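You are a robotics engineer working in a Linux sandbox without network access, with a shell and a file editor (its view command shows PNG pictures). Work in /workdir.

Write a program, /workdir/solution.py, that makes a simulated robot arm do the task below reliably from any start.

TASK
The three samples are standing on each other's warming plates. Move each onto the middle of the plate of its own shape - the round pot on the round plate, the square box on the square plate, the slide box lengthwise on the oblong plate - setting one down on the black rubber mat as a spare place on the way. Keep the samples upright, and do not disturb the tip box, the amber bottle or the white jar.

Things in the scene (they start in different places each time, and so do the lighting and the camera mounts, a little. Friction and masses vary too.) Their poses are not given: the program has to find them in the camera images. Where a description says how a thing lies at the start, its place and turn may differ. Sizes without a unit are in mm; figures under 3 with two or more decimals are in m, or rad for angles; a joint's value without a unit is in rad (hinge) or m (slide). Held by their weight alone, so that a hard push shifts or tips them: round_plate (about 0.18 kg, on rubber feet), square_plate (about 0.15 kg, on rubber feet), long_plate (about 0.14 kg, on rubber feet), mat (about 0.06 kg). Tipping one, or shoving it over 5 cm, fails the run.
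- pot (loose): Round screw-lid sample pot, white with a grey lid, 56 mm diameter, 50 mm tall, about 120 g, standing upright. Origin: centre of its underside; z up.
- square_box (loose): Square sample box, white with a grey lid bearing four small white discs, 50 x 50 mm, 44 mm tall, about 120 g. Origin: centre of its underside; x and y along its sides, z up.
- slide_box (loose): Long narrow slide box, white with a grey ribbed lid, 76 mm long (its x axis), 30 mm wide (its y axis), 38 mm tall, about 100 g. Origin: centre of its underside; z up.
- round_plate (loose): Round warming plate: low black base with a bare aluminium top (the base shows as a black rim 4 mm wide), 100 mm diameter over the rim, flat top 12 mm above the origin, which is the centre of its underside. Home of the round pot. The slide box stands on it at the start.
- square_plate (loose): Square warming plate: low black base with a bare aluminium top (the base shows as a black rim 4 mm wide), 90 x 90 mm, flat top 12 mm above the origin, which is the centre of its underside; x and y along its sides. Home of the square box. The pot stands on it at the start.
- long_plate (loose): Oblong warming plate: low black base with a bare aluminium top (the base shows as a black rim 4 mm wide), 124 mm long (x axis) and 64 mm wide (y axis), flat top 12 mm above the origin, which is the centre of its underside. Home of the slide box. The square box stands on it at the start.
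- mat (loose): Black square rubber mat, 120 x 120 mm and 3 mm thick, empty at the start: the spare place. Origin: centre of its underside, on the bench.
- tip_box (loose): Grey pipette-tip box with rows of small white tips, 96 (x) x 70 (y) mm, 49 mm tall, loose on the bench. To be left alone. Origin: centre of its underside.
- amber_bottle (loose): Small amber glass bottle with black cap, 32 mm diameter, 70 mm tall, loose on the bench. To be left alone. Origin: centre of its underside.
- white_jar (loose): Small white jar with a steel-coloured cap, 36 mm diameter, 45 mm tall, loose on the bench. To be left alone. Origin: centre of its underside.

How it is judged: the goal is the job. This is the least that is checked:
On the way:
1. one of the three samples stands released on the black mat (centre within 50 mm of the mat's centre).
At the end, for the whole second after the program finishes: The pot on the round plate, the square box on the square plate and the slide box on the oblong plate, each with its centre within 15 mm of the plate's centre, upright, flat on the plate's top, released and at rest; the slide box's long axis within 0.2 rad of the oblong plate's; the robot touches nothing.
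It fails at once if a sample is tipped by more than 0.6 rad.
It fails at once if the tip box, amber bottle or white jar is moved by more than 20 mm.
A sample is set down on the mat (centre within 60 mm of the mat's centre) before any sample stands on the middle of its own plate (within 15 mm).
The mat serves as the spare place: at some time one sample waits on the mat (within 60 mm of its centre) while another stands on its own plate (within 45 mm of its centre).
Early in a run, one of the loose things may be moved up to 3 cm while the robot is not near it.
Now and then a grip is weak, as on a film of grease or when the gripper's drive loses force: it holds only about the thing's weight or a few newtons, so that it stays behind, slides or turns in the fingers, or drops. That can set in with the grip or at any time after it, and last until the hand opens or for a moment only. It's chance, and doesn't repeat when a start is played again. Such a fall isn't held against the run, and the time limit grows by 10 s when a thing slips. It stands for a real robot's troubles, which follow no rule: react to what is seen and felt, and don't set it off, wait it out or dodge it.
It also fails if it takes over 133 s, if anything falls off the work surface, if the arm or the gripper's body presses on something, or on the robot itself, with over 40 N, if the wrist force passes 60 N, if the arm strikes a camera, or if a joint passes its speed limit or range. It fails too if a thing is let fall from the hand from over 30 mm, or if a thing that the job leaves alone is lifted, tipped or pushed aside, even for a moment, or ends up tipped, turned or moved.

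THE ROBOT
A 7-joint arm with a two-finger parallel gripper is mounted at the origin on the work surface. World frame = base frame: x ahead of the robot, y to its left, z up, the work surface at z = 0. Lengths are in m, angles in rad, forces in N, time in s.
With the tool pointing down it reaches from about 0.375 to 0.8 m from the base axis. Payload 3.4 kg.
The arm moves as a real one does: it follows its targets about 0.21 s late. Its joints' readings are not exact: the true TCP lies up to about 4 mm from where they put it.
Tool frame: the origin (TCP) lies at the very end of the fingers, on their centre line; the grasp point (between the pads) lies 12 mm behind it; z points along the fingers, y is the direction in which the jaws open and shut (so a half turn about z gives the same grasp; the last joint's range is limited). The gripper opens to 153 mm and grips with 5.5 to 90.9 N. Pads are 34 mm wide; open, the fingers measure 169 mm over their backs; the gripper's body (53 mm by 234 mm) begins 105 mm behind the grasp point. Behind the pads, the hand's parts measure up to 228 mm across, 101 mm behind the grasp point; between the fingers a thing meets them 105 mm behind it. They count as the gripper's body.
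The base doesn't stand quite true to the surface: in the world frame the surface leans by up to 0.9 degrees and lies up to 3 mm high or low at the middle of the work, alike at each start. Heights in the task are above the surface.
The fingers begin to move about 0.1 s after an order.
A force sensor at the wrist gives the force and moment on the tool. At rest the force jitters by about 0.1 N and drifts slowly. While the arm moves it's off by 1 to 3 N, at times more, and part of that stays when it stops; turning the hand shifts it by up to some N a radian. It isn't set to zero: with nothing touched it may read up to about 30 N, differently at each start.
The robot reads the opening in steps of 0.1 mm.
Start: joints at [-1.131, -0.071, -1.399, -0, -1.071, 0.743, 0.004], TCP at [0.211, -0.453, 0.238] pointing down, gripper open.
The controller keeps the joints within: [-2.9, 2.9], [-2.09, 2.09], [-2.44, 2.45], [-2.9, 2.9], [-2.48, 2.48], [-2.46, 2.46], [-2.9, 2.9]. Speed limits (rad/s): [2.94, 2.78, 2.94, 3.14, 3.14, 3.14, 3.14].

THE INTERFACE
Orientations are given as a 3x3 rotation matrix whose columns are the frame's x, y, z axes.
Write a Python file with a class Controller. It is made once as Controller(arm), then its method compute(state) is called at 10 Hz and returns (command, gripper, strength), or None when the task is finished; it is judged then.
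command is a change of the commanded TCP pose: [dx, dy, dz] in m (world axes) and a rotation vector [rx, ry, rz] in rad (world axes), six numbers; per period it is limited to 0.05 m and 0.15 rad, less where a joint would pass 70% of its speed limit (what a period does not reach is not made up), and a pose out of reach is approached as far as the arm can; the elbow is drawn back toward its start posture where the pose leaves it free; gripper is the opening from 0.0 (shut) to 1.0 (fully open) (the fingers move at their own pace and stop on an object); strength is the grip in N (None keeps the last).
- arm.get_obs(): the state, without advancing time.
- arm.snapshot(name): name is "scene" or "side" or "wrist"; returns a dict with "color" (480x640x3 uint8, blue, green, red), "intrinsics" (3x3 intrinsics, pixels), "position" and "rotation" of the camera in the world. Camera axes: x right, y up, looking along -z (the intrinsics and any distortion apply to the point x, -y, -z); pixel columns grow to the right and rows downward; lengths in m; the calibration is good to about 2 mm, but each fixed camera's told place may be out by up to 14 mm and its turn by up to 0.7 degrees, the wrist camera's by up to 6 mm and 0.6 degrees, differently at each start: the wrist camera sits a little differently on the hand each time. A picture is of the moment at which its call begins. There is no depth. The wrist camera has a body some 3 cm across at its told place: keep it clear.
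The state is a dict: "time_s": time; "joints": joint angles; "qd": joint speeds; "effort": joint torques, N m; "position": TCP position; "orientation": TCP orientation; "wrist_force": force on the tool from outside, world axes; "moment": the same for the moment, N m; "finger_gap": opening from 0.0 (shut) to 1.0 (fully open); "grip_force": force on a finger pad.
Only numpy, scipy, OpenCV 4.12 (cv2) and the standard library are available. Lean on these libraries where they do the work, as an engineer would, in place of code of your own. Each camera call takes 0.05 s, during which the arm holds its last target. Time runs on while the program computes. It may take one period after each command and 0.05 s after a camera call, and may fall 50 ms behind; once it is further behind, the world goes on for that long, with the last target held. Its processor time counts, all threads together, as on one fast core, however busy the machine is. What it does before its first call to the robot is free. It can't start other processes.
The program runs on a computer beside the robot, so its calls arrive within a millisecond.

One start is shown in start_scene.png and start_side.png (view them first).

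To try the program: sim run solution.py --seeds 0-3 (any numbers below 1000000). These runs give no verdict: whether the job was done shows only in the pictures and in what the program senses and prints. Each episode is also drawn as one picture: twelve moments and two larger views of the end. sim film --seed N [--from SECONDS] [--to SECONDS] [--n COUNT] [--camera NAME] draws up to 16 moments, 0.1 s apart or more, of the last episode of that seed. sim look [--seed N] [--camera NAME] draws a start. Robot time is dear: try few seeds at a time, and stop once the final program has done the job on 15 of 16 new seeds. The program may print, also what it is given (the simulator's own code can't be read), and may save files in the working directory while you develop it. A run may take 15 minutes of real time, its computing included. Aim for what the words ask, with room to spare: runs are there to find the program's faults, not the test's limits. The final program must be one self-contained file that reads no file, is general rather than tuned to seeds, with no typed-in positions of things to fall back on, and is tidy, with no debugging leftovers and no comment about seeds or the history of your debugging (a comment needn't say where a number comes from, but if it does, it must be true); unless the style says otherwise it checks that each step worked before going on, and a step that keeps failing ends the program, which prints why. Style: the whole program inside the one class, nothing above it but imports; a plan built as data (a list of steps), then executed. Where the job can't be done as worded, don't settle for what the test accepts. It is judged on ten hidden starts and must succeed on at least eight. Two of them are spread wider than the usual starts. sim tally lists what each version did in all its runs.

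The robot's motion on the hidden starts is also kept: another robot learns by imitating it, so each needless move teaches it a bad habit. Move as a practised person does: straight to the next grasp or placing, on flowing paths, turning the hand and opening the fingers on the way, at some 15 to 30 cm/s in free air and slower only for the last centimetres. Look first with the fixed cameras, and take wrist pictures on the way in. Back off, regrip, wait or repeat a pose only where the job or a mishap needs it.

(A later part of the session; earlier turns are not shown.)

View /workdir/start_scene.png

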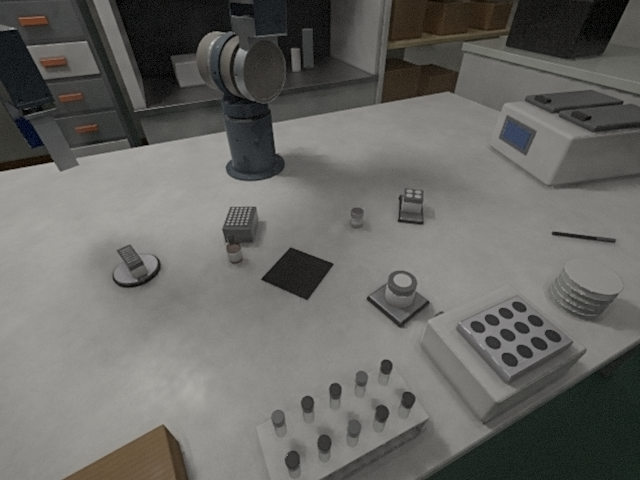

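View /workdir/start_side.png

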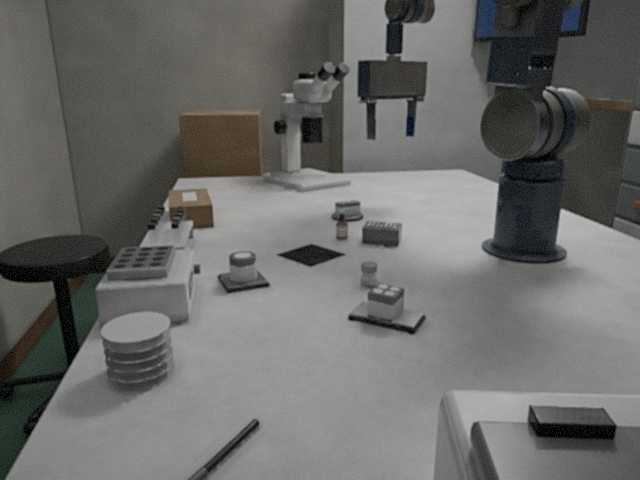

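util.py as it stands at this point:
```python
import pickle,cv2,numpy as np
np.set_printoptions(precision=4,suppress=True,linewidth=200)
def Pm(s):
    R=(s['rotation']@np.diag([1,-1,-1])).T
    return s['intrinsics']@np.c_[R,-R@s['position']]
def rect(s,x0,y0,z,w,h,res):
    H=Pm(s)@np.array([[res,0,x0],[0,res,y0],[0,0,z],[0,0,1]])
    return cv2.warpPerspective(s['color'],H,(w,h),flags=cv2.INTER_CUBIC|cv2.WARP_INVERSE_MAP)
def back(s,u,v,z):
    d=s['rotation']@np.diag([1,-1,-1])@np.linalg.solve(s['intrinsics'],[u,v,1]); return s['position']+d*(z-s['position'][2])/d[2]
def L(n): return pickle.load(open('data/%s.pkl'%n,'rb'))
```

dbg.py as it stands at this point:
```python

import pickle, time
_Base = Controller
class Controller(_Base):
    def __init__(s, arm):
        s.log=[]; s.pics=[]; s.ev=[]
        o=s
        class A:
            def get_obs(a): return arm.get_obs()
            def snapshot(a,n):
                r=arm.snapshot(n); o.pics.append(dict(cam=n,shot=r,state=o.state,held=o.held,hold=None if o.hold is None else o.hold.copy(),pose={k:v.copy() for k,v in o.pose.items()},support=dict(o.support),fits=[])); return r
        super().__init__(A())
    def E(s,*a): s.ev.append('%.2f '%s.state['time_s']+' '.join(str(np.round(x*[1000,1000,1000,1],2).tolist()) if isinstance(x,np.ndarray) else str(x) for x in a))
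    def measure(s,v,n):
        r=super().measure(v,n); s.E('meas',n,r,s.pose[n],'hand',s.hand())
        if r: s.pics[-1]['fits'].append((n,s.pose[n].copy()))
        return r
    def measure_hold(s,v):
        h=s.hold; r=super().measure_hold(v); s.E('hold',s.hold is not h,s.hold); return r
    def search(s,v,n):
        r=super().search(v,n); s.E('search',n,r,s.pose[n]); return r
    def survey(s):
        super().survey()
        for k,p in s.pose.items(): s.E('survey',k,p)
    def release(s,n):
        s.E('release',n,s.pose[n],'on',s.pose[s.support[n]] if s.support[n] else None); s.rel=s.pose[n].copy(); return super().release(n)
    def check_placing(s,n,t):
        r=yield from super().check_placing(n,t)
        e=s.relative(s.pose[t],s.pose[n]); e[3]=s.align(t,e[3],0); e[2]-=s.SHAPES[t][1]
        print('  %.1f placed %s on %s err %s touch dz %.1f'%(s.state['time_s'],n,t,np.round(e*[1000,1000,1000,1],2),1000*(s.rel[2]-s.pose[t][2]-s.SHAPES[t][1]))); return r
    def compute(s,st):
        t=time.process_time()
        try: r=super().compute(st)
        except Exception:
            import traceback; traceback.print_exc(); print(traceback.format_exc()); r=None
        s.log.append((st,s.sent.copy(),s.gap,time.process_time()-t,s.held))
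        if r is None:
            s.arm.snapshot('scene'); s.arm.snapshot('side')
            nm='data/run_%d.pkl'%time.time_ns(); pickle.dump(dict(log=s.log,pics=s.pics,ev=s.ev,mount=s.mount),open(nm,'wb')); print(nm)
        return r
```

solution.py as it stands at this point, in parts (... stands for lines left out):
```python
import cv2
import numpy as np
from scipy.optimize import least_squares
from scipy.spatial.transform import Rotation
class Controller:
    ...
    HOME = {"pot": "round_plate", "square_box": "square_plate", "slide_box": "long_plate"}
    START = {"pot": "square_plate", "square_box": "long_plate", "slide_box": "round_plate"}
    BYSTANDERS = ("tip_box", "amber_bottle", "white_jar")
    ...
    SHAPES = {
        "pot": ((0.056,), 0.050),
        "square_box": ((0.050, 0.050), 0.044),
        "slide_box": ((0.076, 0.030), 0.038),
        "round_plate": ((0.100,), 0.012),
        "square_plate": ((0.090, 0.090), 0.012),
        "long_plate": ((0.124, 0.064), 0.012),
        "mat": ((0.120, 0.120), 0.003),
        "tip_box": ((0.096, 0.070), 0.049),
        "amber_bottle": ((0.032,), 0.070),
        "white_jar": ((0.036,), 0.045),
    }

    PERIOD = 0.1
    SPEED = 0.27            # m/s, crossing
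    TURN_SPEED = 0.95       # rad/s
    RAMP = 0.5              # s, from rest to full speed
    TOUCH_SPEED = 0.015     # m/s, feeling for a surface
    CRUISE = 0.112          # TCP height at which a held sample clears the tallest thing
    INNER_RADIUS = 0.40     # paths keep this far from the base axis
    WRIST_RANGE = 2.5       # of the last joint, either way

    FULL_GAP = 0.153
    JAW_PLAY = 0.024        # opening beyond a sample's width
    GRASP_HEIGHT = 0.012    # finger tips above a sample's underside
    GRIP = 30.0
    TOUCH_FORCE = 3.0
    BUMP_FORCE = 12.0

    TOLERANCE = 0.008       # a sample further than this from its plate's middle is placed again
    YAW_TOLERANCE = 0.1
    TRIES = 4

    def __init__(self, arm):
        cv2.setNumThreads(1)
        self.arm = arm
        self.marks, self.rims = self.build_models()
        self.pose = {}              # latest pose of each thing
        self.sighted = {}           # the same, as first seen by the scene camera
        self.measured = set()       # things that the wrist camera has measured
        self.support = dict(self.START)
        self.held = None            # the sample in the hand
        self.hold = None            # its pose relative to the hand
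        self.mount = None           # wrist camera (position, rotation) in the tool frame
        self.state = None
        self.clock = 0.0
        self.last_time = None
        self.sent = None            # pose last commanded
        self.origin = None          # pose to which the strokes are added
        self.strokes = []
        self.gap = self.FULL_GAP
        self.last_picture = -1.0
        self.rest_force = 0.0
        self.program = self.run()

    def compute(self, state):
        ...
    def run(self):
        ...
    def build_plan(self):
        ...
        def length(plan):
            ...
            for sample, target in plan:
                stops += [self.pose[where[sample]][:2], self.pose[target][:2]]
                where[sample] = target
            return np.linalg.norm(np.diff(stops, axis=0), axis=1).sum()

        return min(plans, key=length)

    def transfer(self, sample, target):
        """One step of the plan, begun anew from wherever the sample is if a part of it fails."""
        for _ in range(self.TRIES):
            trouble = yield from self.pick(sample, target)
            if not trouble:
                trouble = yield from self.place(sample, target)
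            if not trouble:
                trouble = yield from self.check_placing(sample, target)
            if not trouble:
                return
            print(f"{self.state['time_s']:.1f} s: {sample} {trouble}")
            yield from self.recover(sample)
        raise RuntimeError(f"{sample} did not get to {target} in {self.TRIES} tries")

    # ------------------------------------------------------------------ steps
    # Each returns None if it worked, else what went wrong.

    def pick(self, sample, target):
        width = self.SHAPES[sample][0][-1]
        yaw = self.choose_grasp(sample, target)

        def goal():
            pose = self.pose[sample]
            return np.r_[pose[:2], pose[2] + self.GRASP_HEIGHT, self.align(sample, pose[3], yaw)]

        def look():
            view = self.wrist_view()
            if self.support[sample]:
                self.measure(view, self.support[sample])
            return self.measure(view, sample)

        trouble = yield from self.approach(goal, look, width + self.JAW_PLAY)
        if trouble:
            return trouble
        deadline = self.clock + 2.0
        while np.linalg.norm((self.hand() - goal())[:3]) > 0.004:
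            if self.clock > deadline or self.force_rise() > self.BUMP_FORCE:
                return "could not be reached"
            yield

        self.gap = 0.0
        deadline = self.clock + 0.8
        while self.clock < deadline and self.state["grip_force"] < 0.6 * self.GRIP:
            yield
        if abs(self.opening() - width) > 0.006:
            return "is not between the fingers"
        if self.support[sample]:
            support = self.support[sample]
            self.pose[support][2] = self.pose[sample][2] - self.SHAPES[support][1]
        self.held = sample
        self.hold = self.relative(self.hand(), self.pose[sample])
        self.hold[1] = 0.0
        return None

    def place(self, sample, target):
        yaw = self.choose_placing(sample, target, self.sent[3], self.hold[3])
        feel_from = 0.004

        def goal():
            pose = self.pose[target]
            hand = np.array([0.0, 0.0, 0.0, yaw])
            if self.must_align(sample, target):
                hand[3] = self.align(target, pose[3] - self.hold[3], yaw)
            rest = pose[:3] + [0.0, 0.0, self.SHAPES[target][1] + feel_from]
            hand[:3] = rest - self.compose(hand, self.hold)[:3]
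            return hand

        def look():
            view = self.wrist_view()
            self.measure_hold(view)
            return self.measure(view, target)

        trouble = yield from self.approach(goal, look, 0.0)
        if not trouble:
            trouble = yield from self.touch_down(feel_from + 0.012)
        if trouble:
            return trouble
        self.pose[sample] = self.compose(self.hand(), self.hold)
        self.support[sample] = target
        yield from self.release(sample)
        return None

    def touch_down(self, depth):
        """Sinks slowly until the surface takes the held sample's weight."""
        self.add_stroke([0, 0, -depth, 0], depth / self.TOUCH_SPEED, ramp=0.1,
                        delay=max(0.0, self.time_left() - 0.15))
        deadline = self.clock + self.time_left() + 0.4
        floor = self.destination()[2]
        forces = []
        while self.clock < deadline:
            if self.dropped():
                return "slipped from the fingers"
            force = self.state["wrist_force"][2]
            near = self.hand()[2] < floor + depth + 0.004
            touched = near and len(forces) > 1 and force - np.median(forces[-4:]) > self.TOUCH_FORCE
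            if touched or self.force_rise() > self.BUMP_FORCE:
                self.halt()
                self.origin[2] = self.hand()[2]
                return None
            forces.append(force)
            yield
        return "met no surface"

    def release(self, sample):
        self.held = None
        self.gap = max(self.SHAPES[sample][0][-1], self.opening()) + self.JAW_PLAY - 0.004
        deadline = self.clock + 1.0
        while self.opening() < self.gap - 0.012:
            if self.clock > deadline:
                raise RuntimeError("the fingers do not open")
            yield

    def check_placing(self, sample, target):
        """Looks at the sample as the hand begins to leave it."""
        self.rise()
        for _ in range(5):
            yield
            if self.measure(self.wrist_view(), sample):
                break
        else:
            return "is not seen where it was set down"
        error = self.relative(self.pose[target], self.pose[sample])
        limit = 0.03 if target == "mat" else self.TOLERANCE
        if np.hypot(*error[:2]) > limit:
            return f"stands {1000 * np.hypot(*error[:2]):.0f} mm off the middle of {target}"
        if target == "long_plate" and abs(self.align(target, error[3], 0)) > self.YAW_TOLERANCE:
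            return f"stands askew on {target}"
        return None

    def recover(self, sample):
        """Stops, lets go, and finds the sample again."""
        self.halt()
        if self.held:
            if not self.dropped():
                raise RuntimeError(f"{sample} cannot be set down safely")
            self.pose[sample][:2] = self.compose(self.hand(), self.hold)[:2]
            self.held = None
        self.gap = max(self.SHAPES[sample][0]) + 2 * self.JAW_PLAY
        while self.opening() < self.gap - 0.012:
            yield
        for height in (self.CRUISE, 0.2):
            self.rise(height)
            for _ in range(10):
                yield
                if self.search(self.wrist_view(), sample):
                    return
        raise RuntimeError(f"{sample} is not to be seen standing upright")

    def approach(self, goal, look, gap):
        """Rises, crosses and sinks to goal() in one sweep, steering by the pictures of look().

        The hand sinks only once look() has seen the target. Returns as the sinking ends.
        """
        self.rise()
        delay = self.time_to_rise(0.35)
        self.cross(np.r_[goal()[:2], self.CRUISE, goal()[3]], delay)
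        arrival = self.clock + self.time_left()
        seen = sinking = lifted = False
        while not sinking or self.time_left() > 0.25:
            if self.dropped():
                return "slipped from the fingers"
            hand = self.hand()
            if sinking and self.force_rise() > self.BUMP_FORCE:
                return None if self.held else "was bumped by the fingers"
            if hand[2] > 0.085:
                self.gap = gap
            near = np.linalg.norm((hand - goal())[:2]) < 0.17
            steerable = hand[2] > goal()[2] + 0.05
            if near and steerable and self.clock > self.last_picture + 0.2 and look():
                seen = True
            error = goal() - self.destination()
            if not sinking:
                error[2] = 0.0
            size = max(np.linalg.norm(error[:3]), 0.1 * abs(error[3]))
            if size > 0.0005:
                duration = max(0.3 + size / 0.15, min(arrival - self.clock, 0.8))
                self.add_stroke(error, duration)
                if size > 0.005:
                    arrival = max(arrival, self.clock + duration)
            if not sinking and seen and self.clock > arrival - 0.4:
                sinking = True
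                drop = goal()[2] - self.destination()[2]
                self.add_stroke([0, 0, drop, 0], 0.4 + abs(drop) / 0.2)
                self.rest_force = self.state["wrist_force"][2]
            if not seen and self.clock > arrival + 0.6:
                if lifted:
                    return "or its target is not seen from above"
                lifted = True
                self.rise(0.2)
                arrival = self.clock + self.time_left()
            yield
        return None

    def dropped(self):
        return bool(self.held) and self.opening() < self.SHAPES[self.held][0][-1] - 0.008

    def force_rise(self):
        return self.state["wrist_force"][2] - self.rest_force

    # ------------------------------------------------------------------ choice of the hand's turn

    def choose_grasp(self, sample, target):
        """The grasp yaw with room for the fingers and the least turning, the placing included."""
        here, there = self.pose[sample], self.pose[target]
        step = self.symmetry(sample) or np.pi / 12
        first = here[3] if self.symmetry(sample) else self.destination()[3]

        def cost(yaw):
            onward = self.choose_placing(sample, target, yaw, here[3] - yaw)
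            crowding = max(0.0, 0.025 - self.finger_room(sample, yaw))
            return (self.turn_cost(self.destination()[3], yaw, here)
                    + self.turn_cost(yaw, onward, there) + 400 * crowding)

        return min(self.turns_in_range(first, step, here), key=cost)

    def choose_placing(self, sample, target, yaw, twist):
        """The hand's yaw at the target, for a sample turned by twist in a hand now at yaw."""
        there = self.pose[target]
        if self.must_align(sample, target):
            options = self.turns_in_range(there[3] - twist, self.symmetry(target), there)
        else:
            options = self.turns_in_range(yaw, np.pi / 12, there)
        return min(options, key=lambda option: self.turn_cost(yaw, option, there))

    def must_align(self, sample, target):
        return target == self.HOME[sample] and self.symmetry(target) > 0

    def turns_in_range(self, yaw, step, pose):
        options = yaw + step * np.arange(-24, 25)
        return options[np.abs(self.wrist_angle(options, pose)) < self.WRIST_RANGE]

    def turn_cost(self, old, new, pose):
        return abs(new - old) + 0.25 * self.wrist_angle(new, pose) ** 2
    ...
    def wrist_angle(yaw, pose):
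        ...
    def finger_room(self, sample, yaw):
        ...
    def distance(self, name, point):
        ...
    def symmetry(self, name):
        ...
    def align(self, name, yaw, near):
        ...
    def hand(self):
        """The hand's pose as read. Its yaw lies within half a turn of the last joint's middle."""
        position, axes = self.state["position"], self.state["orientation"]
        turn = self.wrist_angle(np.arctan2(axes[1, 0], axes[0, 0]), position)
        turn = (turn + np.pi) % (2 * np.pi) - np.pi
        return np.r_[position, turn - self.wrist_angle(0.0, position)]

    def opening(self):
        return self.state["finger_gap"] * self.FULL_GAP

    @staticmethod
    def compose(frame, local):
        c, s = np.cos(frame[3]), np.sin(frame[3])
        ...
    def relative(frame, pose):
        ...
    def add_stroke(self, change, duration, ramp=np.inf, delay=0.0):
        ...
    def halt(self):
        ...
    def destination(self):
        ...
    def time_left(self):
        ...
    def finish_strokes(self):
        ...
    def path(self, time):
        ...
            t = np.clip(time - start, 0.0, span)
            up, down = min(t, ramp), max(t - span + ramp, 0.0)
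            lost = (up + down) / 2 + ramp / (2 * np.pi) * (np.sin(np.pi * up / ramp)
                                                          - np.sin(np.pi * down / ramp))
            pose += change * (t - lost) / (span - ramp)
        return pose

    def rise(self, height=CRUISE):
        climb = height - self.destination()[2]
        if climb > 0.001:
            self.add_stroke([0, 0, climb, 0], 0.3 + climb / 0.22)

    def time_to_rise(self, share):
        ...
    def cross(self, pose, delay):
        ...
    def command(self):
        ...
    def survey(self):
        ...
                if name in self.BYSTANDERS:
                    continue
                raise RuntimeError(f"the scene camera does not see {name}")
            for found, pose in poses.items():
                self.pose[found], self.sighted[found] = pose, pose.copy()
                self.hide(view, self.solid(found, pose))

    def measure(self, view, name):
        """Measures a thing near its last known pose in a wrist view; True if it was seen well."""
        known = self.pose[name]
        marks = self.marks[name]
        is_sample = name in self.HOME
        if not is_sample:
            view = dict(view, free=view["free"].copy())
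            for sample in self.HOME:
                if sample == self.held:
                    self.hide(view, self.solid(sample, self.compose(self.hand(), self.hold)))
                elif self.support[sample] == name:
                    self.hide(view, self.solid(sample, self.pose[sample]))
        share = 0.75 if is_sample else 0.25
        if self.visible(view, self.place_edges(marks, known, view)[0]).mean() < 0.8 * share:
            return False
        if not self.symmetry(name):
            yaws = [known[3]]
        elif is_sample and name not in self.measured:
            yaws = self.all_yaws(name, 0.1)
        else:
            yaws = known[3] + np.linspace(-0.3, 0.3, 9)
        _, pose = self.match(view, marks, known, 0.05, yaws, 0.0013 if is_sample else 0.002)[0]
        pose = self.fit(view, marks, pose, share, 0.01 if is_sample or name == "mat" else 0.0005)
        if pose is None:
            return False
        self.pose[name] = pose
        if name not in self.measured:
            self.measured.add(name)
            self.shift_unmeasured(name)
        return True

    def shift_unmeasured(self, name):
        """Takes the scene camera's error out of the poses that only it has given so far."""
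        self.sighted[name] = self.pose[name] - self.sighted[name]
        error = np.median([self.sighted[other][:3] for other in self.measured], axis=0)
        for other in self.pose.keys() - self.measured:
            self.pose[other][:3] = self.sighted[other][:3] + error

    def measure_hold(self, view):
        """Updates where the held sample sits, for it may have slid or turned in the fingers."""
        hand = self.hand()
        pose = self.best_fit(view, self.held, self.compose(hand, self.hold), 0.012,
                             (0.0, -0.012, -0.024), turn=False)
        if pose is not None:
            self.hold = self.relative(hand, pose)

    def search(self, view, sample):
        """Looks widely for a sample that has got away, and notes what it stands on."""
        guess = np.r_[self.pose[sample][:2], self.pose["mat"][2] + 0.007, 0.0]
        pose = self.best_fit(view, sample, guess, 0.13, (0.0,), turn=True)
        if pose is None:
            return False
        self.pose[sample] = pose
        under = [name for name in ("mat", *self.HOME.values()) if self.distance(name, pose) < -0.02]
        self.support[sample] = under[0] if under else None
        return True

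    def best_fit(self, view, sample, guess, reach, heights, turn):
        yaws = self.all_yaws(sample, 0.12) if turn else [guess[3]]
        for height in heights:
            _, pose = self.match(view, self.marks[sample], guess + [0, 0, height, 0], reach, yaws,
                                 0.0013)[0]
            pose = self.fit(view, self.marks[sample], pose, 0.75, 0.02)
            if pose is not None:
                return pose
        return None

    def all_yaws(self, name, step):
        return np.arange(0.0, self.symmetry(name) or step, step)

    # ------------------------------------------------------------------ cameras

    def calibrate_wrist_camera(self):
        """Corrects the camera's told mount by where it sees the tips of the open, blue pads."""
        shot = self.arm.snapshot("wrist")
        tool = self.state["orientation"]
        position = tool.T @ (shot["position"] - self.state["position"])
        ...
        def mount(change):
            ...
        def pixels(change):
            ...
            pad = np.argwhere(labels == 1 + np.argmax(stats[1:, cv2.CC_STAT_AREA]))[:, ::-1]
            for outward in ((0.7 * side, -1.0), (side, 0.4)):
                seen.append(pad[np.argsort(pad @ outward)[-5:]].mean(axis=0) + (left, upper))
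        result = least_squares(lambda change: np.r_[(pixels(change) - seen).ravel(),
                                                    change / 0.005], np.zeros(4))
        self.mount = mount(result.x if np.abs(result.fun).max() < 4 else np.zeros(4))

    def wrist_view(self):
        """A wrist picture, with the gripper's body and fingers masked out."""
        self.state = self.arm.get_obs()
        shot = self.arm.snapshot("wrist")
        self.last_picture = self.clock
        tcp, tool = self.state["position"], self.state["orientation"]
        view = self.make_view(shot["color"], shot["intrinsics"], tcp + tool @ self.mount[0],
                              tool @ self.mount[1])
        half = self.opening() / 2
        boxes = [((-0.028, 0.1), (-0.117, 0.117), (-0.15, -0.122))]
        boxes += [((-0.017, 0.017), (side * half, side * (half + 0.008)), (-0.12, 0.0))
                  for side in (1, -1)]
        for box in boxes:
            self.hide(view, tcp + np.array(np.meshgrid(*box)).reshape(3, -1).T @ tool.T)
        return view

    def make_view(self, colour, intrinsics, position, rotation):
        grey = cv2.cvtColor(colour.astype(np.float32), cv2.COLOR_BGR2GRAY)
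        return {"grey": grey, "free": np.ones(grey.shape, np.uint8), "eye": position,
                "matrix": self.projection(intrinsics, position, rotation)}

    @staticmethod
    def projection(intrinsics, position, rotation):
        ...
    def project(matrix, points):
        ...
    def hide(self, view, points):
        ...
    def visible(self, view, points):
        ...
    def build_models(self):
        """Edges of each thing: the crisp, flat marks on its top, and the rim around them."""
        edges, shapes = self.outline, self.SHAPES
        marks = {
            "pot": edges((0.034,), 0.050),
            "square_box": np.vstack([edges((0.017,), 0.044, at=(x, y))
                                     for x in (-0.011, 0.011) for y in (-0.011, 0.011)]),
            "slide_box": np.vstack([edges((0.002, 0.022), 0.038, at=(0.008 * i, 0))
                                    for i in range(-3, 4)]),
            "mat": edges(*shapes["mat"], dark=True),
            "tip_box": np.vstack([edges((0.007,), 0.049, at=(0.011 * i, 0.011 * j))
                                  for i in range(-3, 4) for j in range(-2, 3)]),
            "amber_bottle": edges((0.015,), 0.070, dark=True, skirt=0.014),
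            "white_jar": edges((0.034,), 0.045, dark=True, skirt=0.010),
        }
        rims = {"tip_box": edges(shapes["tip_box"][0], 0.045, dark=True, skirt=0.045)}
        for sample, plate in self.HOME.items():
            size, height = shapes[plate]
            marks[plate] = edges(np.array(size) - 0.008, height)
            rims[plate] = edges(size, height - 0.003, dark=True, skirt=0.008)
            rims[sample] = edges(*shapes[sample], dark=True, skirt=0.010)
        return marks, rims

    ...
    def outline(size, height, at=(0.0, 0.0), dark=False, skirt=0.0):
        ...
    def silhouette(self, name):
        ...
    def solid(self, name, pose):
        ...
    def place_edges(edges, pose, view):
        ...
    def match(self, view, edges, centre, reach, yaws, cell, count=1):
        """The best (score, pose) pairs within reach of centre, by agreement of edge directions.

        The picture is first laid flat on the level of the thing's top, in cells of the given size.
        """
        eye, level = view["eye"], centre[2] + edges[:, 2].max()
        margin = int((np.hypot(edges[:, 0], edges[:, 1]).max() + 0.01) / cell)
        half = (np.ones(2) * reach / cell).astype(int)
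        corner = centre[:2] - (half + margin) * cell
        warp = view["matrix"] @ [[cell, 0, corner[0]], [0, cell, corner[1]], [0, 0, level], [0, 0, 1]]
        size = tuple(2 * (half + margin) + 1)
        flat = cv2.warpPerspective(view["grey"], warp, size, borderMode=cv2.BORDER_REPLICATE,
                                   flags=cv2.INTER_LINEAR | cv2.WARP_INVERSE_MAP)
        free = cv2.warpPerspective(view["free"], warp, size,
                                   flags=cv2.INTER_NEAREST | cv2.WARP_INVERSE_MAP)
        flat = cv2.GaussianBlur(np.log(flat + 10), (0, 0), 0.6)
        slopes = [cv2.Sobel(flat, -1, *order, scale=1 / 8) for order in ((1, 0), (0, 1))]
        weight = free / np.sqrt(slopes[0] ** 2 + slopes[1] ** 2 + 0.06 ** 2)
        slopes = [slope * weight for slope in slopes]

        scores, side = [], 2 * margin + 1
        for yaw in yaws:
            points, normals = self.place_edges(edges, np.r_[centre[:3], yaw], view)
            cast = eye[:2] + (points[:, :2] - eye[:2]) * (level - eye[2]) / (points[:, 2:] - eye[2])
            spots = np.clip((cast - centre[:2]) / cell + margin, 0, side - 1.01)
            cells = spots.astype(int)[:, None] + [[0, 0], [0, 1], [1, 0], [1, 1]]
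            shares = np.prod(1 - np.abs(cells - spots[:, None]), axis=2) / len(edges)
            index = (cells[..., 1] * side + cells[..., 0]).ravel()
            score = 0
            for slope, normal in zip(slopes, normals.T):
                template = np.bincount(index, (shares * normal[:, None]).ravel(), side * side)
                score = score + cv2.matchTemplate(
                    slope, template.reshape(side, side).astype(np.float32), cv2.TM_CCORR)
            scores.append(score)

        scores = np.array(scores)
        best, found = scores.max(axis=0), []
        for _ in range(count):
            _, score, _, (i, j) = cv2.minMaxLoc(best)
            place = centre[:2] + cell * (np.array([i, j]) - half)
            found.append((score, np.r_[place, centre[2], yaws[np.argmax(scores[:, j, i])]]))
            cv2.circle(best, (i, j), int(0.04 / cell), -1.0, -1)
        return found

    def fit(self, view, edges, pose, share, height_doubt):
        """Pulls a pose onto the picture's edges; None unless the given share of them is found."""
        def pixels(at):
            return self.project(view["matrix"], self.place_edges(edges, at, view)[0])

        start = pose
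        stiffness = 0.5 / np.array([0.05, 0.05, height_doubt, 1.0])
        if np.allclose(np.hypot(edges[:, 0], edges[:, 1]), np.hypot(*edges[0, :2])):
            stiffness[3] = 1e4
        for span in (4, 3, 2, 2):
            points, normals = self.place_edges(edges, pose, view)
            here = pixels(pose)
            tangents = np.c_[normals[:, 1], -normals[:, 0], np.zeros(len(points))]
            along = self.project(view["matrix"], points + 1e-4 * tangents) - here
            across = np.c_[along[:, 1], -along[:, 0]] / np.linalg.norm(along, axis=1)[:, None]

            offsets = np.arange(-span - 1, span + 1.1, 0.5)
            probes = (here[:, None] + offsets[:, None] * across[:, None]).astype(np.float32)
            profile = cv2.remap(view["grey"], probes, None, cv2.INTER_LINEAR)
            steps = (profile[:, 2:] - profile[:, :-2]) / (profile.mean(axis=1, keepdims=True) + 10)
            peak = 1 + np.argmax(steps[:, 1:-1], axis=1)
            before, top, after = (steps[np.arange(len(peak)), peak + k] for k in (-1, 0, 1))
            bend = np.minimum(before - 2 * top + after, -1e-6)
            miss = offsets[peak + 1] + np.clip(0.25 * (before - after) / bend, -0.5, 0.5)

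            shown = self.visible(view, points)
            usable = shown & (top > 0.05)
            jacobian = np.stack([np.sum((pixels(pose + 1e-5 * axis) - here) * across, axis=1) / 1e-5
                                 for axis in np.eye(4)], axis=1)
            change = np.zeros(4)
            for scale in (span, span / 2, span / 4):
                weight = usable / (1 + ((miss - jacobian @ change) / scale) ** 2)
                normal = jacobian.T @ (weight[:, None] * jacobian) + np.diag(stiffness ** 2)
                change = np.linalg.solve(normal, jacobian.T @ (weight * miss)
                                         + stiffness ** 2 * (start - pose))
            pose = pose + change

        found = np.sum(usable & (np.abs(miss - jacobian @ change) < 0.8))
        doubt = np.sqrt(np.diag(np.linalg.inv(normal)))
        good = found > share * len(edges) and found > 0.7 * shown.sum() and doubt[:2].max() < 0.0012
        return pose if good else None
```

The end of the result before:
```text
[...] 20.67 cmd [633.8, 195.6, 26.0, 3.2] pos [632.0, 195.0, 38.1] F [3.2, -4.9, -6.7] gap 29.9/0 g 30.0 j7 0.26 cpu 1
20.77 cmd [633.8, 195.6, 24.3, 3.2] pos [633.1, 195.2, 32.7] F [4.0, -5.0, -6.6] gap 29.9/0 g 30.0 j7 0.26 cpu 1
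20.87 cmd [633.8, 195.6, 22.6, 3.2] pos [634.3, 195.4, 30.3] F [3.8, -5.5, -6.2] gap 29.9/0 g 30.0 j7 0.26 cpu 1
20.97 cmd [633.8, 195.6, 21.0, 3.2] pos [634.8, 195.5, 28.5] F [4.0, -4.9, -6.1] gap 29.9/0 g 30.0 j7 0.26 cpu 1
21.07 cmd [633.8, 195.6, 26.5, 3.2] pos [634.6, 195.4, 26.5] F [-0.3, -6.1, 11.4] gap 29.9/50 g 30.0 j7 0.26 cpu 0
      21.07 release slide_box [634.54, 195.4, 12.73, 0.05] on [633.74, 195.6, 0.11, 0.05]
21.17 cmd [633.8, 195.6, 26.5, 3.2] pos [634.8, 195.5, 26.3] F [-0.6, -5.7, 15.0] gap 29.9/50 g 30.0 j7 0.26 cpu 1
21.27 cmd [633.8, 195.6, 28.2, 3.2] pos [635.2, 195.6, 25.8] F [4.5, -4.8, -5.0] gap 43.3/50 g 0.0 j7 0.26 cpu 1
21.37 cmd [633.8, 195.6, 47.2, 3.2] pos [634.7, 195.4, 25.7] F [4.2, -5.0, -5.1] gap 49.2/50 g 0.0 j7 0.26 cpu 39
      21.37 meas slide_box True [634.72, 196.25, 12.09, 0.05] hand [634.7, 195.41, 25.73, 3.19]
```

```bash
cd /workdir; cat > edit.py <<'E'
import re
s=open('solution.py').read()
def rep(a,b):
    global s
    assert s.count(a)==1,(s.count(a),a); s=s.replace(a,b)
def between(a,b,new):
    global s
    i=s.index(a); j=s.index(b,i); s=s[:i]+new+s[j:]
rep("TOUCH_SPEED = 0.015 ","TOUCH_SPEED = 0.008 ")
rep("GRIP = 30.0","GRIP = 16.0")
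rep("    TOUCH_FORCE = 3.0\n    BUMP_FORCE = 12.0\n","    TOUCH_FORCE = 2.5\n    BUMP_FORCE = 10.0\n    SLIDE = 0.005           # a sample that has sunk this far in the fingers is slipping\n")
rep("        self.mount = None ","        self.grasp = None           # the same, when it was gripped\n        self.mount = None ")
between("    def transfer(","    def dropped(",'''    def transfer(self, sample, target):
        """One step of the plan, begun anew from wherever the sample is if a part of it fails."""
        for _ in range(self.TRIES):
            trouble = None
            if not self.held:
                trouble = yield from self.pick(sample, target)
            if not trouble:
                trouble = yield from self.place(sample, target)
            if not trouble:
                trouble = yield from self.check_placing(sample, target)
            if not trouble:
                return
            print(f"{self.state['time_s']:.1f} s, {sample} to {target}: {trouble}")
            yield from self.recover(sample)
        raise RuntimeError(f"{sample} did not get to {target} in {self.TRIES} tries")

    # ------------------------------------------------------------------ steps
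    # Each returns None if it worked, else what went wrong.

    def pick(self, sample, target):
        width = self.SHAPES[sample][0][-1]
        support = self.support[sample]
        yaw = self.choose_grasp(sample, target)
        # A stray sample may lean on a plate's edge: grip it higher, with the jaws wider.
        extra = 0.0 if support else 0.006

        def goal():
            pose = self.pose[sample]
            return np.r_[pose[:2], pose[2] + self.GRASP_HEIGHT + extra,
                         self.align(sample, pose[3], yaw)]

        def look():
            view = self.wrist_view()
            if support:
                self.measure(view, support)
            return self.measure(view, sample)

        trouble = yield from self.approach(goal, look, width + self.JAW_PLAY + 2 * extra)
        if trouble:
            return trouble
        deadline = self.clock + 2.0
        while np.any(np.abs(self.hand() - goal()) > (0.004, 0.004, 0.008, 0.1)):
            if self.clock > deadline or self.bumped():
                return "the fingers did not get around the sample"
            yield

        self.gap = 0.0
        deadline = self.clock + 0.7
        while self.clock < deadline and not self.firm():
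            yield
        if abs(self.opening() - width) > 0.006:
            return "the sample is not between the fingers"
        if not self.firm():
            return "the grip is weak"
        if support:
            self.pose[support][2] = self.pose[sample][2] - self.SHAPES[support][1]
        self.held = sample
        self.hold = self.grasp = self.relative(self.hand(), self.pose[sample]) * [1, 0, 1, 1]
        return None

    def place(self, sample, target):
        yaw = self.choose_placing(sample, target, self.destination()[3], self.hold[3])

        def goal():
            pose = self.pose[target]
            hand = np.array([0.0, 0.0, 0.0, yaw])
            if self.must_align(sample, target):
                hand[3] = self.align(target, pose[3] - self.hold[3], yaw)
            just_above = pose[:3] + [0.0, 0.0, self.SHAPES[target][1] + 0.001]
            hand[:3] = just_above - self.compose(hand, self.hold)[:3]
            return hand

        def look():
            view = self.wrist_view()
            self.measure_hold(view)
            return self.near(self.pose[target], 0.17) and self.measure(view, target)

        trouble = yield from self.approach(goal, look, 0.0)
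        if trouble:
            return trouble
        yield from self.set_down(sample)
        self.support[sample] = target
        return None

    def set_down(self, sample):
        """Sinks slowly until the surface is felt, and opens the fingers.

        A weak grip gives way before much is felt, so the sinking also ends a little below the
        height at which the surface was seen.
        """
        depth, surface = 0.008, self.destination()[2]
        self.add_stroke([0, 0, -depth, 0], depth / self.TOUCH_SPEED, ramp=0.1,
                        delay=max(0.0, self.time_left() - 0.1))
        deadline = self.clock + self.time_left() + 0.3
        forces = [self.state["wrist_force"][2]]
        while self.clock < deadline and not self.dropped() and not self.bumped():
            yield
            force = self.state["wrist_force"][2]
            if self.hand()[2] < surface + 0.006 and force > np.median(forces[-4:]) + self.TOUCH_FORCE:
                break
            forces.append(force)
        self.halt()
        self.origin[2] = self.hand()[2]
        self.pose[sample] = self.compose(self.hand(), self.hold)
        yield from self.release(sample)

    def release(self, sample):
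        self.held = None
        self.gap = max(self.SHAPES[sample][0][-1] + self.JAW_PLAY, self.opening() + 0.01)
        deadline = self.clock + 1.5
        while self.opening() < self.gap - 0.014:
            if self.clock > deadline:
                raise RuntimeError("the fingers do not open")
            yield

    def check_placing(self, sample, target):
        """Looks at the sample as the hand begins to leave it."""
        self.rise(self.CRUISE)
        for _ in range(5):
            yield
            if self.measure(self.wrist_view(), sample):
                break
        else:
            return "the sample is not seen where it was set down"
        error = self.relative(self.pose[target], self.pose[sample])
        if np.hypot(*error[:2]) > (0.025 if target == "mat" else self.TOLERANCE):
            return f"the sample stands {1000 * np.hypot(*error[:2]):.0f} mm off the middle"
        if target == "long_plate" and abs(self.align(target, error[3], 0)) > self.YAW_TOLERANCE:
            return "the sample stands askew"
        return None

    def recover(self, sample):
        """Gets from a failed step to where it can be begun anew."""
        self.halt()
        if self.held and not self.dropped():
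            if not self.should_put_back():
                return
            yield from self.put_back(sample)
        if self.held:
            self.pose[sample][:2] = self.compose(self.hand(), self.hold)[:2]
        yield from self.release(sample)
        for height in (self.CRUISE, self.LOOKOUT):
            if self.search(self.wrist_view(), sample):
                return
            self.rise(height)
            self.cross(np.r_[self.pose[sample][:2], height, self.sent[3]], self.time_to_rise(0.35))
            deadline = self.clock + self.time_left() + 0.4
            while self.clock < deadline:
                yield
                if self.picture_due() and self.search(self.wrist_view(), sample):
                    return
        raise RuntimeError(f"{sample} is not to be seen standing upright")

    def put_back(self, sample):
        """Lowers a slipping sample to where it was picked up."""
        hand = self.sent.copy()
        change = np.r_[(self.pose[sample] - self.compose(hand, self.hold))[:3], 0.0]
        aside = 0.3 + np.hypot(*change[:2]) / 0.2
        self.add_stroke(change * [1, 1, 0, 0], aside)
        self.add_stroke(change * [0, 0, 1, 0], 0.4 + abs(change[2]) / 0.2, delay=max(0, aside - 0.4))
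        while self.time_left() > 0.25 and not self.bumped():
            if self.dropped():
                self.halt()
                return
            yield
        yield from self.set_down(sample)

    def approach(self, goal, look, gap):
        """Rises, crosses and sinks to goal() in one sweep, steering by the pictures of look().

        The hand sinks only once look() has seen the target. Returns as the sinking ends.
        """
        height = self.CRUISE
        self.rise(height)
        self.cross(np.r_[goal()[:2], height, goal()[3]], self.time_to_rise(0.35))
        arrival = self.clock + self.time_left()
        seen = sinking = False
        while not sinking or self.time_left() > 0.25:
            if sinking and self.bumped():
                return None if self.held else "the fingers met something"
            if self.hand()[2] > 0.085:
                self.gap = gap
            steerable = not sinking or self.hand()[2] > goal()[2] + 0.05
            if steerable and self.picture_due() and (self.held or self.near(goal(), 0.17)):
                seen = look() or seen
            if self.dropped():
                return "the sample slipped from the fingers"
            if not sinking and self.should_put_back():
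                return "the sample is slipping"

            error = goal() - self.destination()
            if not sinking:
                error[2] = height + self.slide() - self.destination()[2]
            size = max(np.linalg.norm(error[:3]), 0.1 * abs(error[3]))
            if size > 0.0007:
                duration = max(0.3 + size / 0.15, min(arrival - self.clock, 0.8))
                self.add_stroke(error, duration)
                if size > 0.005:
                    arrival = max(arrival, self.clock + duration)

            if not sinking and seen and self.clock > arrival - 0.45:
                sinking = True
                drop = goal()[2] - self.destination()[2]
                self.add_stroke([0, 0, drop, 0], 0.4 + abs(drop) / 0.2)
                self.rest_force = self.state["wrist_force"][2]
            elif not seen and self.clock > arrival + 0.7:
                if height == self.LOOKOUT:
                    return "the wrist camera does not see the target"
                height = self.LOOKOUT
            yield
        return None

    # ------------------------------------------------------------------ what the hand feels

    def firm(self):
        return self.state["grip_force"] > 0.6 * self.GRIP

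    def slide(self):
        """How far the held sample has sunk in the fingers, if that is more than a trifle."""
        sunk = self.grasp[2] - self.hold[2] if self.held else 0.0
        return sunk if sunk > self.SLIDE else 0.0

    def should_put_back(self):
        """Whether the grip is failing while the sample is still close to where it stood."""
        failing = self.held and (self.slide() or not self.firm())
        return failing and self.near(self.pose[self.held], 0.03)

''')
between("    def force_rise(","    # ------------------------------------------------------------------ choice",'''    def bumped(self):
        return self.state["wrist_force"][2] > self.rest_force + self.BUMP_FORCE

''')
rep("    INNER_RADIUS =","    LOOKOUT = 0.20          # TCP height for a wider view, when a thing is not found\n    INNER_RADIUS =")
rep("def rise(self, height=CRUISE):","def rise(self, height):")
rep('''    def opening(self):''','''    def near(self, pose, distance):
        return np.linalg.norm(self.state["position"][:2] - pose[:2]) < distance

    def opening(self):''')
between("    def measure(self","    def shift_unmeasured",'''    def measure(self, view, name):
        """Measures a thing near its last known pose in a wrist view; True if it was seen well."""
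        known = self.pose[name]
        view = self.mask_hand(view, known[2] + self.SHAPES[name][1])
        for sample in self.HOME:
            if sample == self.held:
                self.hide(view, self.solid(sample, self.compose(self.hand(), self.hold)))
            elif self.support[sample] == name:
                self.hide(view, self.solid(sample, self.pose[sample]))
        shown = self.visible(view, self.place_edges(self.marks[name], known, view)[0]).mean()
        if shown < (0.5 if name in self.HOME else 0.2):
            return False
        if not self.symmetry(name):
            yaws = [known[3]]
        elif name in self.HOME and name not in self.measured:
            yaws = self.all_yaws(name, 0.1)
        else:
            yaws = known[3] + np.linspace(-0.3, 0.3, 9)
        pose = self.fit(view, name, known) if name in self.measured else None
        if pose is None:
            pose = self.locate(view, name, known, 0.06, yaws)
        if pose is None:
            return False
        self.pose[name] = pose
        if name not in self.measured:
            self.measured.add(name)
            self.shift_unmeasured(name)
        return True

''')
between("    def measure_hold(","    def all_yaws",'''    def measure_hold(self, view):
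        """Updates where the held sample sits, for it may have slid or turned in the fingers."""
        hand = self.hand()
        known = self.compose(hand, self.hold)
        view = self.mask_hand(view, known[2] + self.SHAPES[self.held][1])
        pose = self.fit(view, self.held, known)
        for sunk in (0.005, 0.02):
            if pose is None:
                pose = self.locate(view, self.held, known - [0, 0, sunk, 0], 0.015, [known[3]])
        if pose is not None:
            self.hold = self.relative(hand, pose)

    def search(self, view, sample):
        """Looks widely for a sample that has got away, and notes what it stands on."""
        guess = np.r_[self.pose[sample][:2], self.pose["mat"][2] + 0.007, 0.0]
        view = self.mask_hand(view, guess[2] + self.SHAPES[sample][1])
        pose = self.locate(view, sample, guess, 0.13, self.all_yaws(sample, 0.15))
        if pose is None:
            return False
        self.pose[sample] = pose
        under = [name for name in ("mat", *self.HOME.values()) if self.distance(name, pose) < -0.025]
        self.support[sample] = under[0] if under else None
        return True

    def locate(self, view, name, guess, reach, yaws):
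        """The thing's pose, if it is found within reach of the guess, else None."""
        cell = 0.0013 if name in self.HOME else 0.002
        _, pose = self.match(view, self.marks[name], guess, reach, yaws, cell)[0]
        fitted = self.fit(view, name, pose)
        if fitted is None and name in self.HOME:
            fitted = self.fit(view, name, pose, tilt=0.2)
        return fitted

''')
between("    def wrist_view(","    def make_view",'''    def picture_due(self):
        return self.clock > self.last_picture + 0.2

    def wrist_view(self):
        shot = self.arm.snapshot("wrist")
        self.last_picture = self.clock
        tcp, tool = self.state["position"], self.state["orientation"]
        return self.make_view(shot["color"], shot["intrinsics"], tcp + tool @ self.mount[0],
                              tool @ self.mount[1])

    def mask_hand(self, view, level):
        """A copy of a wrist view with the gripper's body, and the fingers above a level, hidden."""
        view = dict(view, free=view["free"].copy())
        tcp, tool = self.state["position"], self.state["orientation"]
        half, tip = self.opening() / 2, np.clip(tcp[2] - level, -0.05, 0.0)
        boxes = [((-0.0265, 0.1), (-0.117, 0.117), (-0.15, -0.126))]
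        boxes += [((-0.017, 0.017), (side * half, side * (half + 0.008)), (-0.12, tip))
                  for side in (1, -1)]
        for box in boxes:
            self.hide(view, tcp + np.array(np.meshgrid(*box)).reshape(3, -1).T @ tool.T)
        return view

''')
rep('''"mat": edges(*shapes["mat"], dark=True),''','''"mat": edges((0.1185, 0.1185), 0.003, dark=True),   # it looks a little under size''')
rep('''        slopes = [slope * weight for slope in slopes]
''','''        # An edge that should be in view and is not found counts against a pose.
        layers = [slopes[0] * weight, slopes[1] * weight, -penalty * (free.astype(np.float32) - 1)]
''') if 0 else None
between("    def fit(self","ZZZ" if 0 else "        return pose if good else None",'''    def fit(self, view, name, pose, tilt=1e-4):
        """Pulls a pose onto the picture's edges; None unless enough of them are found.

        A thing's tilt, about its middle, is fitted as far as the given doubt allows. A plate's
        height is kept: it is known better from the sample that stood on it.
        """
        edges, middle = self.marks[name], np.array([0, 0, self.SHAPES[name][1] / 2])

        def placed(at):
            points, normals = self.place_edges(edges, at, view)
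            lean = Rotation.from_rotvec([at[4], at[5], 0]).as_matrix()
            tangents = np.c_[normals[:, 1], -normals[:, 0], np.zeros(len(points))]
            return (points - at[:3] - middle) @ lean.T + at[:3] + middle, tangents @ lean.T

        def pixels(at):
            return self.project(view["matrix"], placed(at)[0])

        start = pose = np.r_[pose, 0.0, 0.0]
        doubt = [0.05, 0.05, 1e-5 if name in self.HOME.values() else 0.01,
                 1.0 if self.symmetry(name) else 1e-4, tilt, tilt]
        prior = (0.5 / np.array(doubt)) ** 2
        for span in (4, 3, 2, 2):
            points, tangents = placed(pose)
            here = self.project(view["matrix"], points)
            along = self.project(view["matrix"], points + 1e-4 * tangents) - here
            across = np.c_[along[:, 1], -along[:, 0]] / np.linalg.norm(along, axis=1)[:, None]
            miss, contrast = self.find_edges(view, here, across, span)
            shown = self.visible(view, points)
            usable = shown & (contrast > 0.05)
            jacobian = np.stack([np.sum((pixels(pose + 1e-5 * axis) - here) * across, axis=1) / 1e-5
                                 for axis in np.eye(6)], axis=1)
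            change = np.zeros(6)
            for scale in (span, span / 2, span / 4):
                weight = usable / (1 + ((miss - jacobian @ change) / scale) ** 2)
                normal = jacobian.T @ (weight[:, None] * jacobian) + np.diag(prior)
                change = np.linalg.solve(normal,
                                         jacobian.T @ (weight * miss) + prior * (start - pose))
            pose = pose + change

        found = np.sum(usable & (np.abs(miss - jacobian @ change) < 0.9))
        of_all, of_shown = (0.7, 0.9) if name in self.HOME else (0.25, 0.7)
        if found < of_all * len(edges) or found < of_shown * shown.sum():
            return None
        spread = np.sqrt(np.diag(np.linalg.inv(normal))[:2].max())
        return pose[:4] if spread < 0.0012 + 0.02 * tilt else None

    @staticmethod
    def find_edges(view, pixels, across, span):
        """The offset and contrast of the sharpest rise in brightness on a line through each pixel."""
        offsets = np.arange(-span - 1, span + 1.1, 0.5)
        probes = (pixels[:, None] + offsets[:, None] * across[:, None]).astype(np.float32)
        profile = cv2.remap(view["grey"], probes, None, cv2.INTER_LINEAR)
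        steps = (profile[:, 2:] - profile[:, :-2]) / (profile.mean(axis=1, keepdims=True) + 10)
        peak = 1 + np.argmax(steps[:, 1:-1], axis=1)
        before, top, after = (steps[np.arange(len(peak)), peak + k] for k in (-1, 0, 1))
        bend = np.minimum(before - 2 * top + after, -1e-6)
        return offsets[peak + 1] + np.clip(0.25 * (before - after) / bend, -0.5, 0.5), top
''')
rep("        return pose if good else None\n","")
open('solution.py','w').write(s)
E
python3 edit.py; sed -i 's/    def measure(s,v,n):/    def measure(s,v,n):\n        s.pics[-1]["state"]=s.state/' dbg.py
cat > replay.py <<'E'
# replay logged wrist pictures: how often is the held / standing sample accepted?
from util import *; from solution import Controller; import sys,time
for seed in sys.argv[1:]:
    d=L('r'+seed); c=Controller(None); c.mount=d['mount']
    class A: snapshot=lambda s,n:s.p['shot']
    c.arm=A(); line=''
    for p in d['pics']:
        if p['cam']!='wrist' or not p['pose']: continue
        c.arm.p=p; c.state=p['state']; c.pose={k:v.copy() for k,v in p['pose'].items()}; c.support=p['support']; c.held=p['held']; c.hold=p['hold']; c.measured=set(c.pose); v=c.wrist_view(); t=time.time()
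        if c.held:
            c.measure_hold(v); print('%.1f'%c.state['time_s'],'hold',c.held,c.hold is not p['hold'],((c.hold-p['hold'])*1000).round(1),'%.0f ms'%((time.time()-t)*1e3))
        else:
            n=min(c.HOME,key=lambda n:np.linalg.norm(c.pose[n][:2]-c.hand()[:2])); r=c.measure(v,n); print('%.1f'%c.state['time_s'],'   ',n,r,((c.pose[n]-p['pose'][n])*1000).round(1),(c.relative(c.hand(),c.pose[n])*1000).round(),'%.0f ms'%((time.time()-t)*1e3))
E
python3 replay.py 1 2
```

```text
2.6     pot False [0. 0. 0. 0.] [   93.  -141.  -137. -2009.] 2 ms
2.8     pot False [0. 0. 0. 0.] [   60.   -89.  -124. -2008.] 1 ms
3.1     pot True [-2.   3.  -0.5  0. ] [   35.   -27.  -111. -2010.] 6 ms
3.3     pot True [ 0.   0.2 -0.4  0. ] [   10.    -4.  -102. -2010.] 5 ms
3.6     pot True [ 0.   0.  -0.2  0. ] [    3.     1.   -82. -2006.] 5 ms
6.0 hold pot True [-0.2 -0.2 -0.4  0. ] 4 ms
6.3 hold pot True [-0.2 -0.3 -0.3  0. ] 4 ms
6.5 hold pot True [-0.3 -0.3 -0.4  0. ] 4 ms
6.8 hold pot True [-0.  -0.3 -0.7  0. ] 4 ms
7.0 hold pot True [-0.2 -0.4 -0.7  0. ] 4 ms
8.0     pot True [ 0.3 -0.2 -0.2  0. ] [    1.    -0.   -13. -2006.] 4 ms
8.1     pot True [ 0.3 -0.3 -0.2  0. ] [   -1.    -1.   -15. -2006.] 4 ms
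10.2     square_box True [ 2.2  1.6 -0.1 28.7] [    2.  -150.  -101. -2791.] 5 ms
10.4     square_box True [-0.5 -0.2 -0.4 -0.1] [  -12.   -86.  -102. -2932.] 5 ms
10.7     square_box True [-0.4 -0.4  0.  -0.2] [   -8.   -26.  -101. -3069.] 5 ms
10.9     square_box True [ 0.  -0.1  0.1 -2.1] [    1.    -3.   -81. -3133.] 5 ms
12.7 hold square_box True [-0.1 -0.8 -0.2  5.3] 5 ms
12.9 hold square_box True [-0.1 -0.9 -0.4  4.2] 5 ms
13.2 hold square_box True [-0.1 -0.9 -0.4  4.5] 5 ms
13.4 hold square_box True [-0.  -0.8 -0.4  5.3] 5 ms
14.6     square_box True [0.5 0.7 0.1 5.7] [    0.    -1.   -13. -3138.] 5 ms
16.1     slide_box True [-1.9  1.7 -1.8 12.7] [ -118.  -106.  -105. -2401.] 6 ms
16.4     slide_box True [-0.1 -0.5  0.2 -0.5] [  -96.   -54.  -105. -2628.] 6 ms
16.6     slide_box True [-0.1 -0.4  0.6 -0.2] [  -56.   -17.  -104. -2865.] 5 ms
16.9     slide_box True [ 0.  -0.2  0.6 -2.7] [  -15.    -2.  -102. -3062.] 5 ms
17.1     slide_box True [0.1 0.1 0.3 0.8] [   -0.    -1.   -82. -3132.] 6 ms
19.1 hold slide_box True [-0.5 -0.7  0.   0.7] 5 ms
19.3 hold slide_box True [-0.7 -0.6  0.7 -0.6] 5 ms
19.6 hold slide_box True [-0.7 -0.6  0.6 -0.5] 5 ms
19.8 hold slide_box True [-0.7 -0.6  0.6 -1.1] 5 ms
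20.1 hold slide_box True [-0.5 -0.6  0.4 -1.7] 5 ms
20.3 hold slide_box True [-0.2 -0.7 -0.1 -1.9] 5 ms
21.4     slide_box True [ 0.1  0.9 -0.8  2. ] [   -0.    -1.   -14. -3139.] 6 ms
23.5     pot True [-2.3  1.   0.3 -0. ] [   32.   155.  -109. -3184.] 4 ms
23.8     pot True [ 0.3 -0.2 -0.2  0. ] [   19.    94.  -110. -3185.] 4 ms
24.0     pot True [ 0.5 -0.1  0.4 -0. ] [    6.    34.  -108. -3183.] 4 ms
24.3     pot True [ 0.8 -0.3  0.1 -0. ] [    1.     4.   -89. -3184.] 4 ms
28.1 hold pot True [-0.3 -0.6 -1.3  0. ] 4 ms
28.4 hold pot True [-0.2 -0.6 -1.3  0. ] 4 ms
28.6 hold pot True [-0.1 -0.6 -1.4  0. ] 4 ms
28.9 hold pot True [-0.1 -0.5 -1.5  0. ] 4 ms
29.9     pot True [ 0.4  1.2 -1.5  0. ] [    0.    -1.   -15. -3187.] 4 ms
30.1     pot True [ 0.4  1.1 -1.6  0. ] [   -1.    -2.   -17. -3187.] 4 ms
2.1     slide_box True [-8.3 -4.4 -1.9 27.7] [  -75.  -138.  -158. -2325.] 32 ms
2.4     slide_box True [-0.2 -0.2  0.2 -1.2] [  -72.   -84.  -143. -2552.] 6 ms
2.6     slide_box True [-0.3 -0.1 -0.3  0.3] [  -51.   -37.  -126. -2793.] 6 ms
2.9     slide_box True [-0.2 -0.5  0.1 -0.2] [  -20.    -8.  -110. -3017.] 5 ms
3.1     slide_box True [-0.2 -0.4 -0.4 -0.6] [   -1.    -2.   -84. -3123.] 5 ms
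5.3 hold slide_box True [-0.3 -0.9  1.2  2.5] 5 ms
5.5 hold slide_box True [ 0.1 -0.  -0.2 -1.6] 5 ms
5.8 hold slide_box True [ 0.1 -0.  -0.3 -0. ] 5 ms
6.0 hold slide_box True [ 0.2 -0.1 -0.4 -1.8] 5 ms
6.3 hold slide_box True [-0.1  0.   0.   2.6] 5 ms
7.1     slide_box True [-0.2  0.1 -0.6 -1.6] [    1.    -1.   -13. -3139.] 5 ms
7.9     slide_box True [-6.  -6.1  0.5 -2.2] [  -17.   -40.  -106. -3144.] 22 ms
8.1     pot False [0. 0. 0. 0.] [   45.    91.  -103. -3817.] 13 ms
8.4     pot False [0. 0. 0. 0.] [   16.    35.  -104. -3814.] 13 ms
8.6     pot True [ 1.4 -1.   3.2 -0. ] [    2.     7.  -100. -3813.] 4 ms
8.9     pot True [ 0.1  0.2  0.4 -0. ] [    0.     3.   -98. -3818.] 4 ms
9.1     pot True [-0.1 -0.  -1.4  0. ] [    2.    -1.   -80. -3818.] 4 ms
10.9 hold pot True [-0.1 -1.1 -0.1  0. ] 4 ms
11.1 hold pot True [-0.1  0.1  0.1 -0. ] 4 ms
11.4 hold pot True [-0.1  0.   0.2 -0. ] 4 ms
11.6 hold pot True [-0.   0.   0.1 -0. ] 4 ms
11.9 hold pot True [-0.  -0.   0.1 -0. ] 4 ms
12.9     pot True [ 0.2 -0.1  0.2 -0. ] [    0.    -1.   -13. -3817.] 4 ms
13.1     pot True [ 0.  -0.1  0.2 -0. ] [   -1.     1.   -15. -3817.] 4 ms
13.5     pot True [ 0.1  0.5  1.5 -0. ] [   15.     6.   -88. -3852.] 4 ms
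13.8     pot False [0. 0. 0. 0.] [   56.    33.  -103. -3949.] 1 ms
14.0     square_box True [-0.5  0.1 -1.  -5.4] [  -43.   -25.  -103. -3083.] 5 ms
14.3     square_box True [-0.4 -0.9 -1.3  0.2] [   -5.    -6.  -100. -3136.] 5 ms
15.9 hold square_box True [ 0.3 -1.2 -0.1 -1.8] 5 ms
16.2 hold square_box True [ 0.3 -1.1 -0.  -0.6] 5 ms
16.4 hold square_box True [ 0.2 -1.   0.   0.6] 5 ms
16.7 hold square_box True [ 0.2 -1.   0.2  0.2] 5 ms
16.9 hold square_box True [ 0.3 -1.   0.1  1.6] 4 ms
17.2 hold square_box True [ 0.5 -1.   0.1 -0.7] 4 ms
18.3     square_box True [0.1 0.8 0.5 1.6] [    0.    -1.   -13. -3140.] 5 ms
19.1     square_box False [0. 0. 0. 0.] [   -0.    46.   -99. -3300.] 25 ms
19.3     slide_box True [-0.4 -0.1 -0.3 -0.8] [   -7.  -102.  -111. -2788.] 5 ms
19.6     slide_box True [-0.  -0.9 -0.1  1.9] [   -9.   -38.  -112. -2997.] 5 ms
19.8     slide_box True [ 0.1 -0.9 -0.2 -5.9] [   -0.    -5.  -107. -3121.] 5 ms
20.1     slide_box True [0.3 0.  0.4 2.2] [    1.    -2.   -72. -3139.] 6 ms
21.5 hold slide_box True [-0.1 -0.9  0.4  1.7] 5 ms
21.8 hold slide_box True [ 0.2 -0.  -0.3  1.2] 5 ms
22.0 hold slide_box True [ 0.1  0.  -0.2  1.4] 5 ms
22.3 hold slide_box True [ 0.1 -0.  -0.4  0.5] 5 ms
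22.5 hold slide_box True [ 0.1 -0.1 -0.4  0.5] 5 ms
22.8 hold slide_box True [ 0.3 -0.  -0.6  0.8] 5 ms
24.1     slide_box True [ 0.4 -0.   0.3 -0.1] [    1.    -1.   -13. -3140.] 6 ms
24.3     slide_box True [0.2 0.1 0.1 0. ] [   -1.    -2.   -15. -3140.] 6 ms
```

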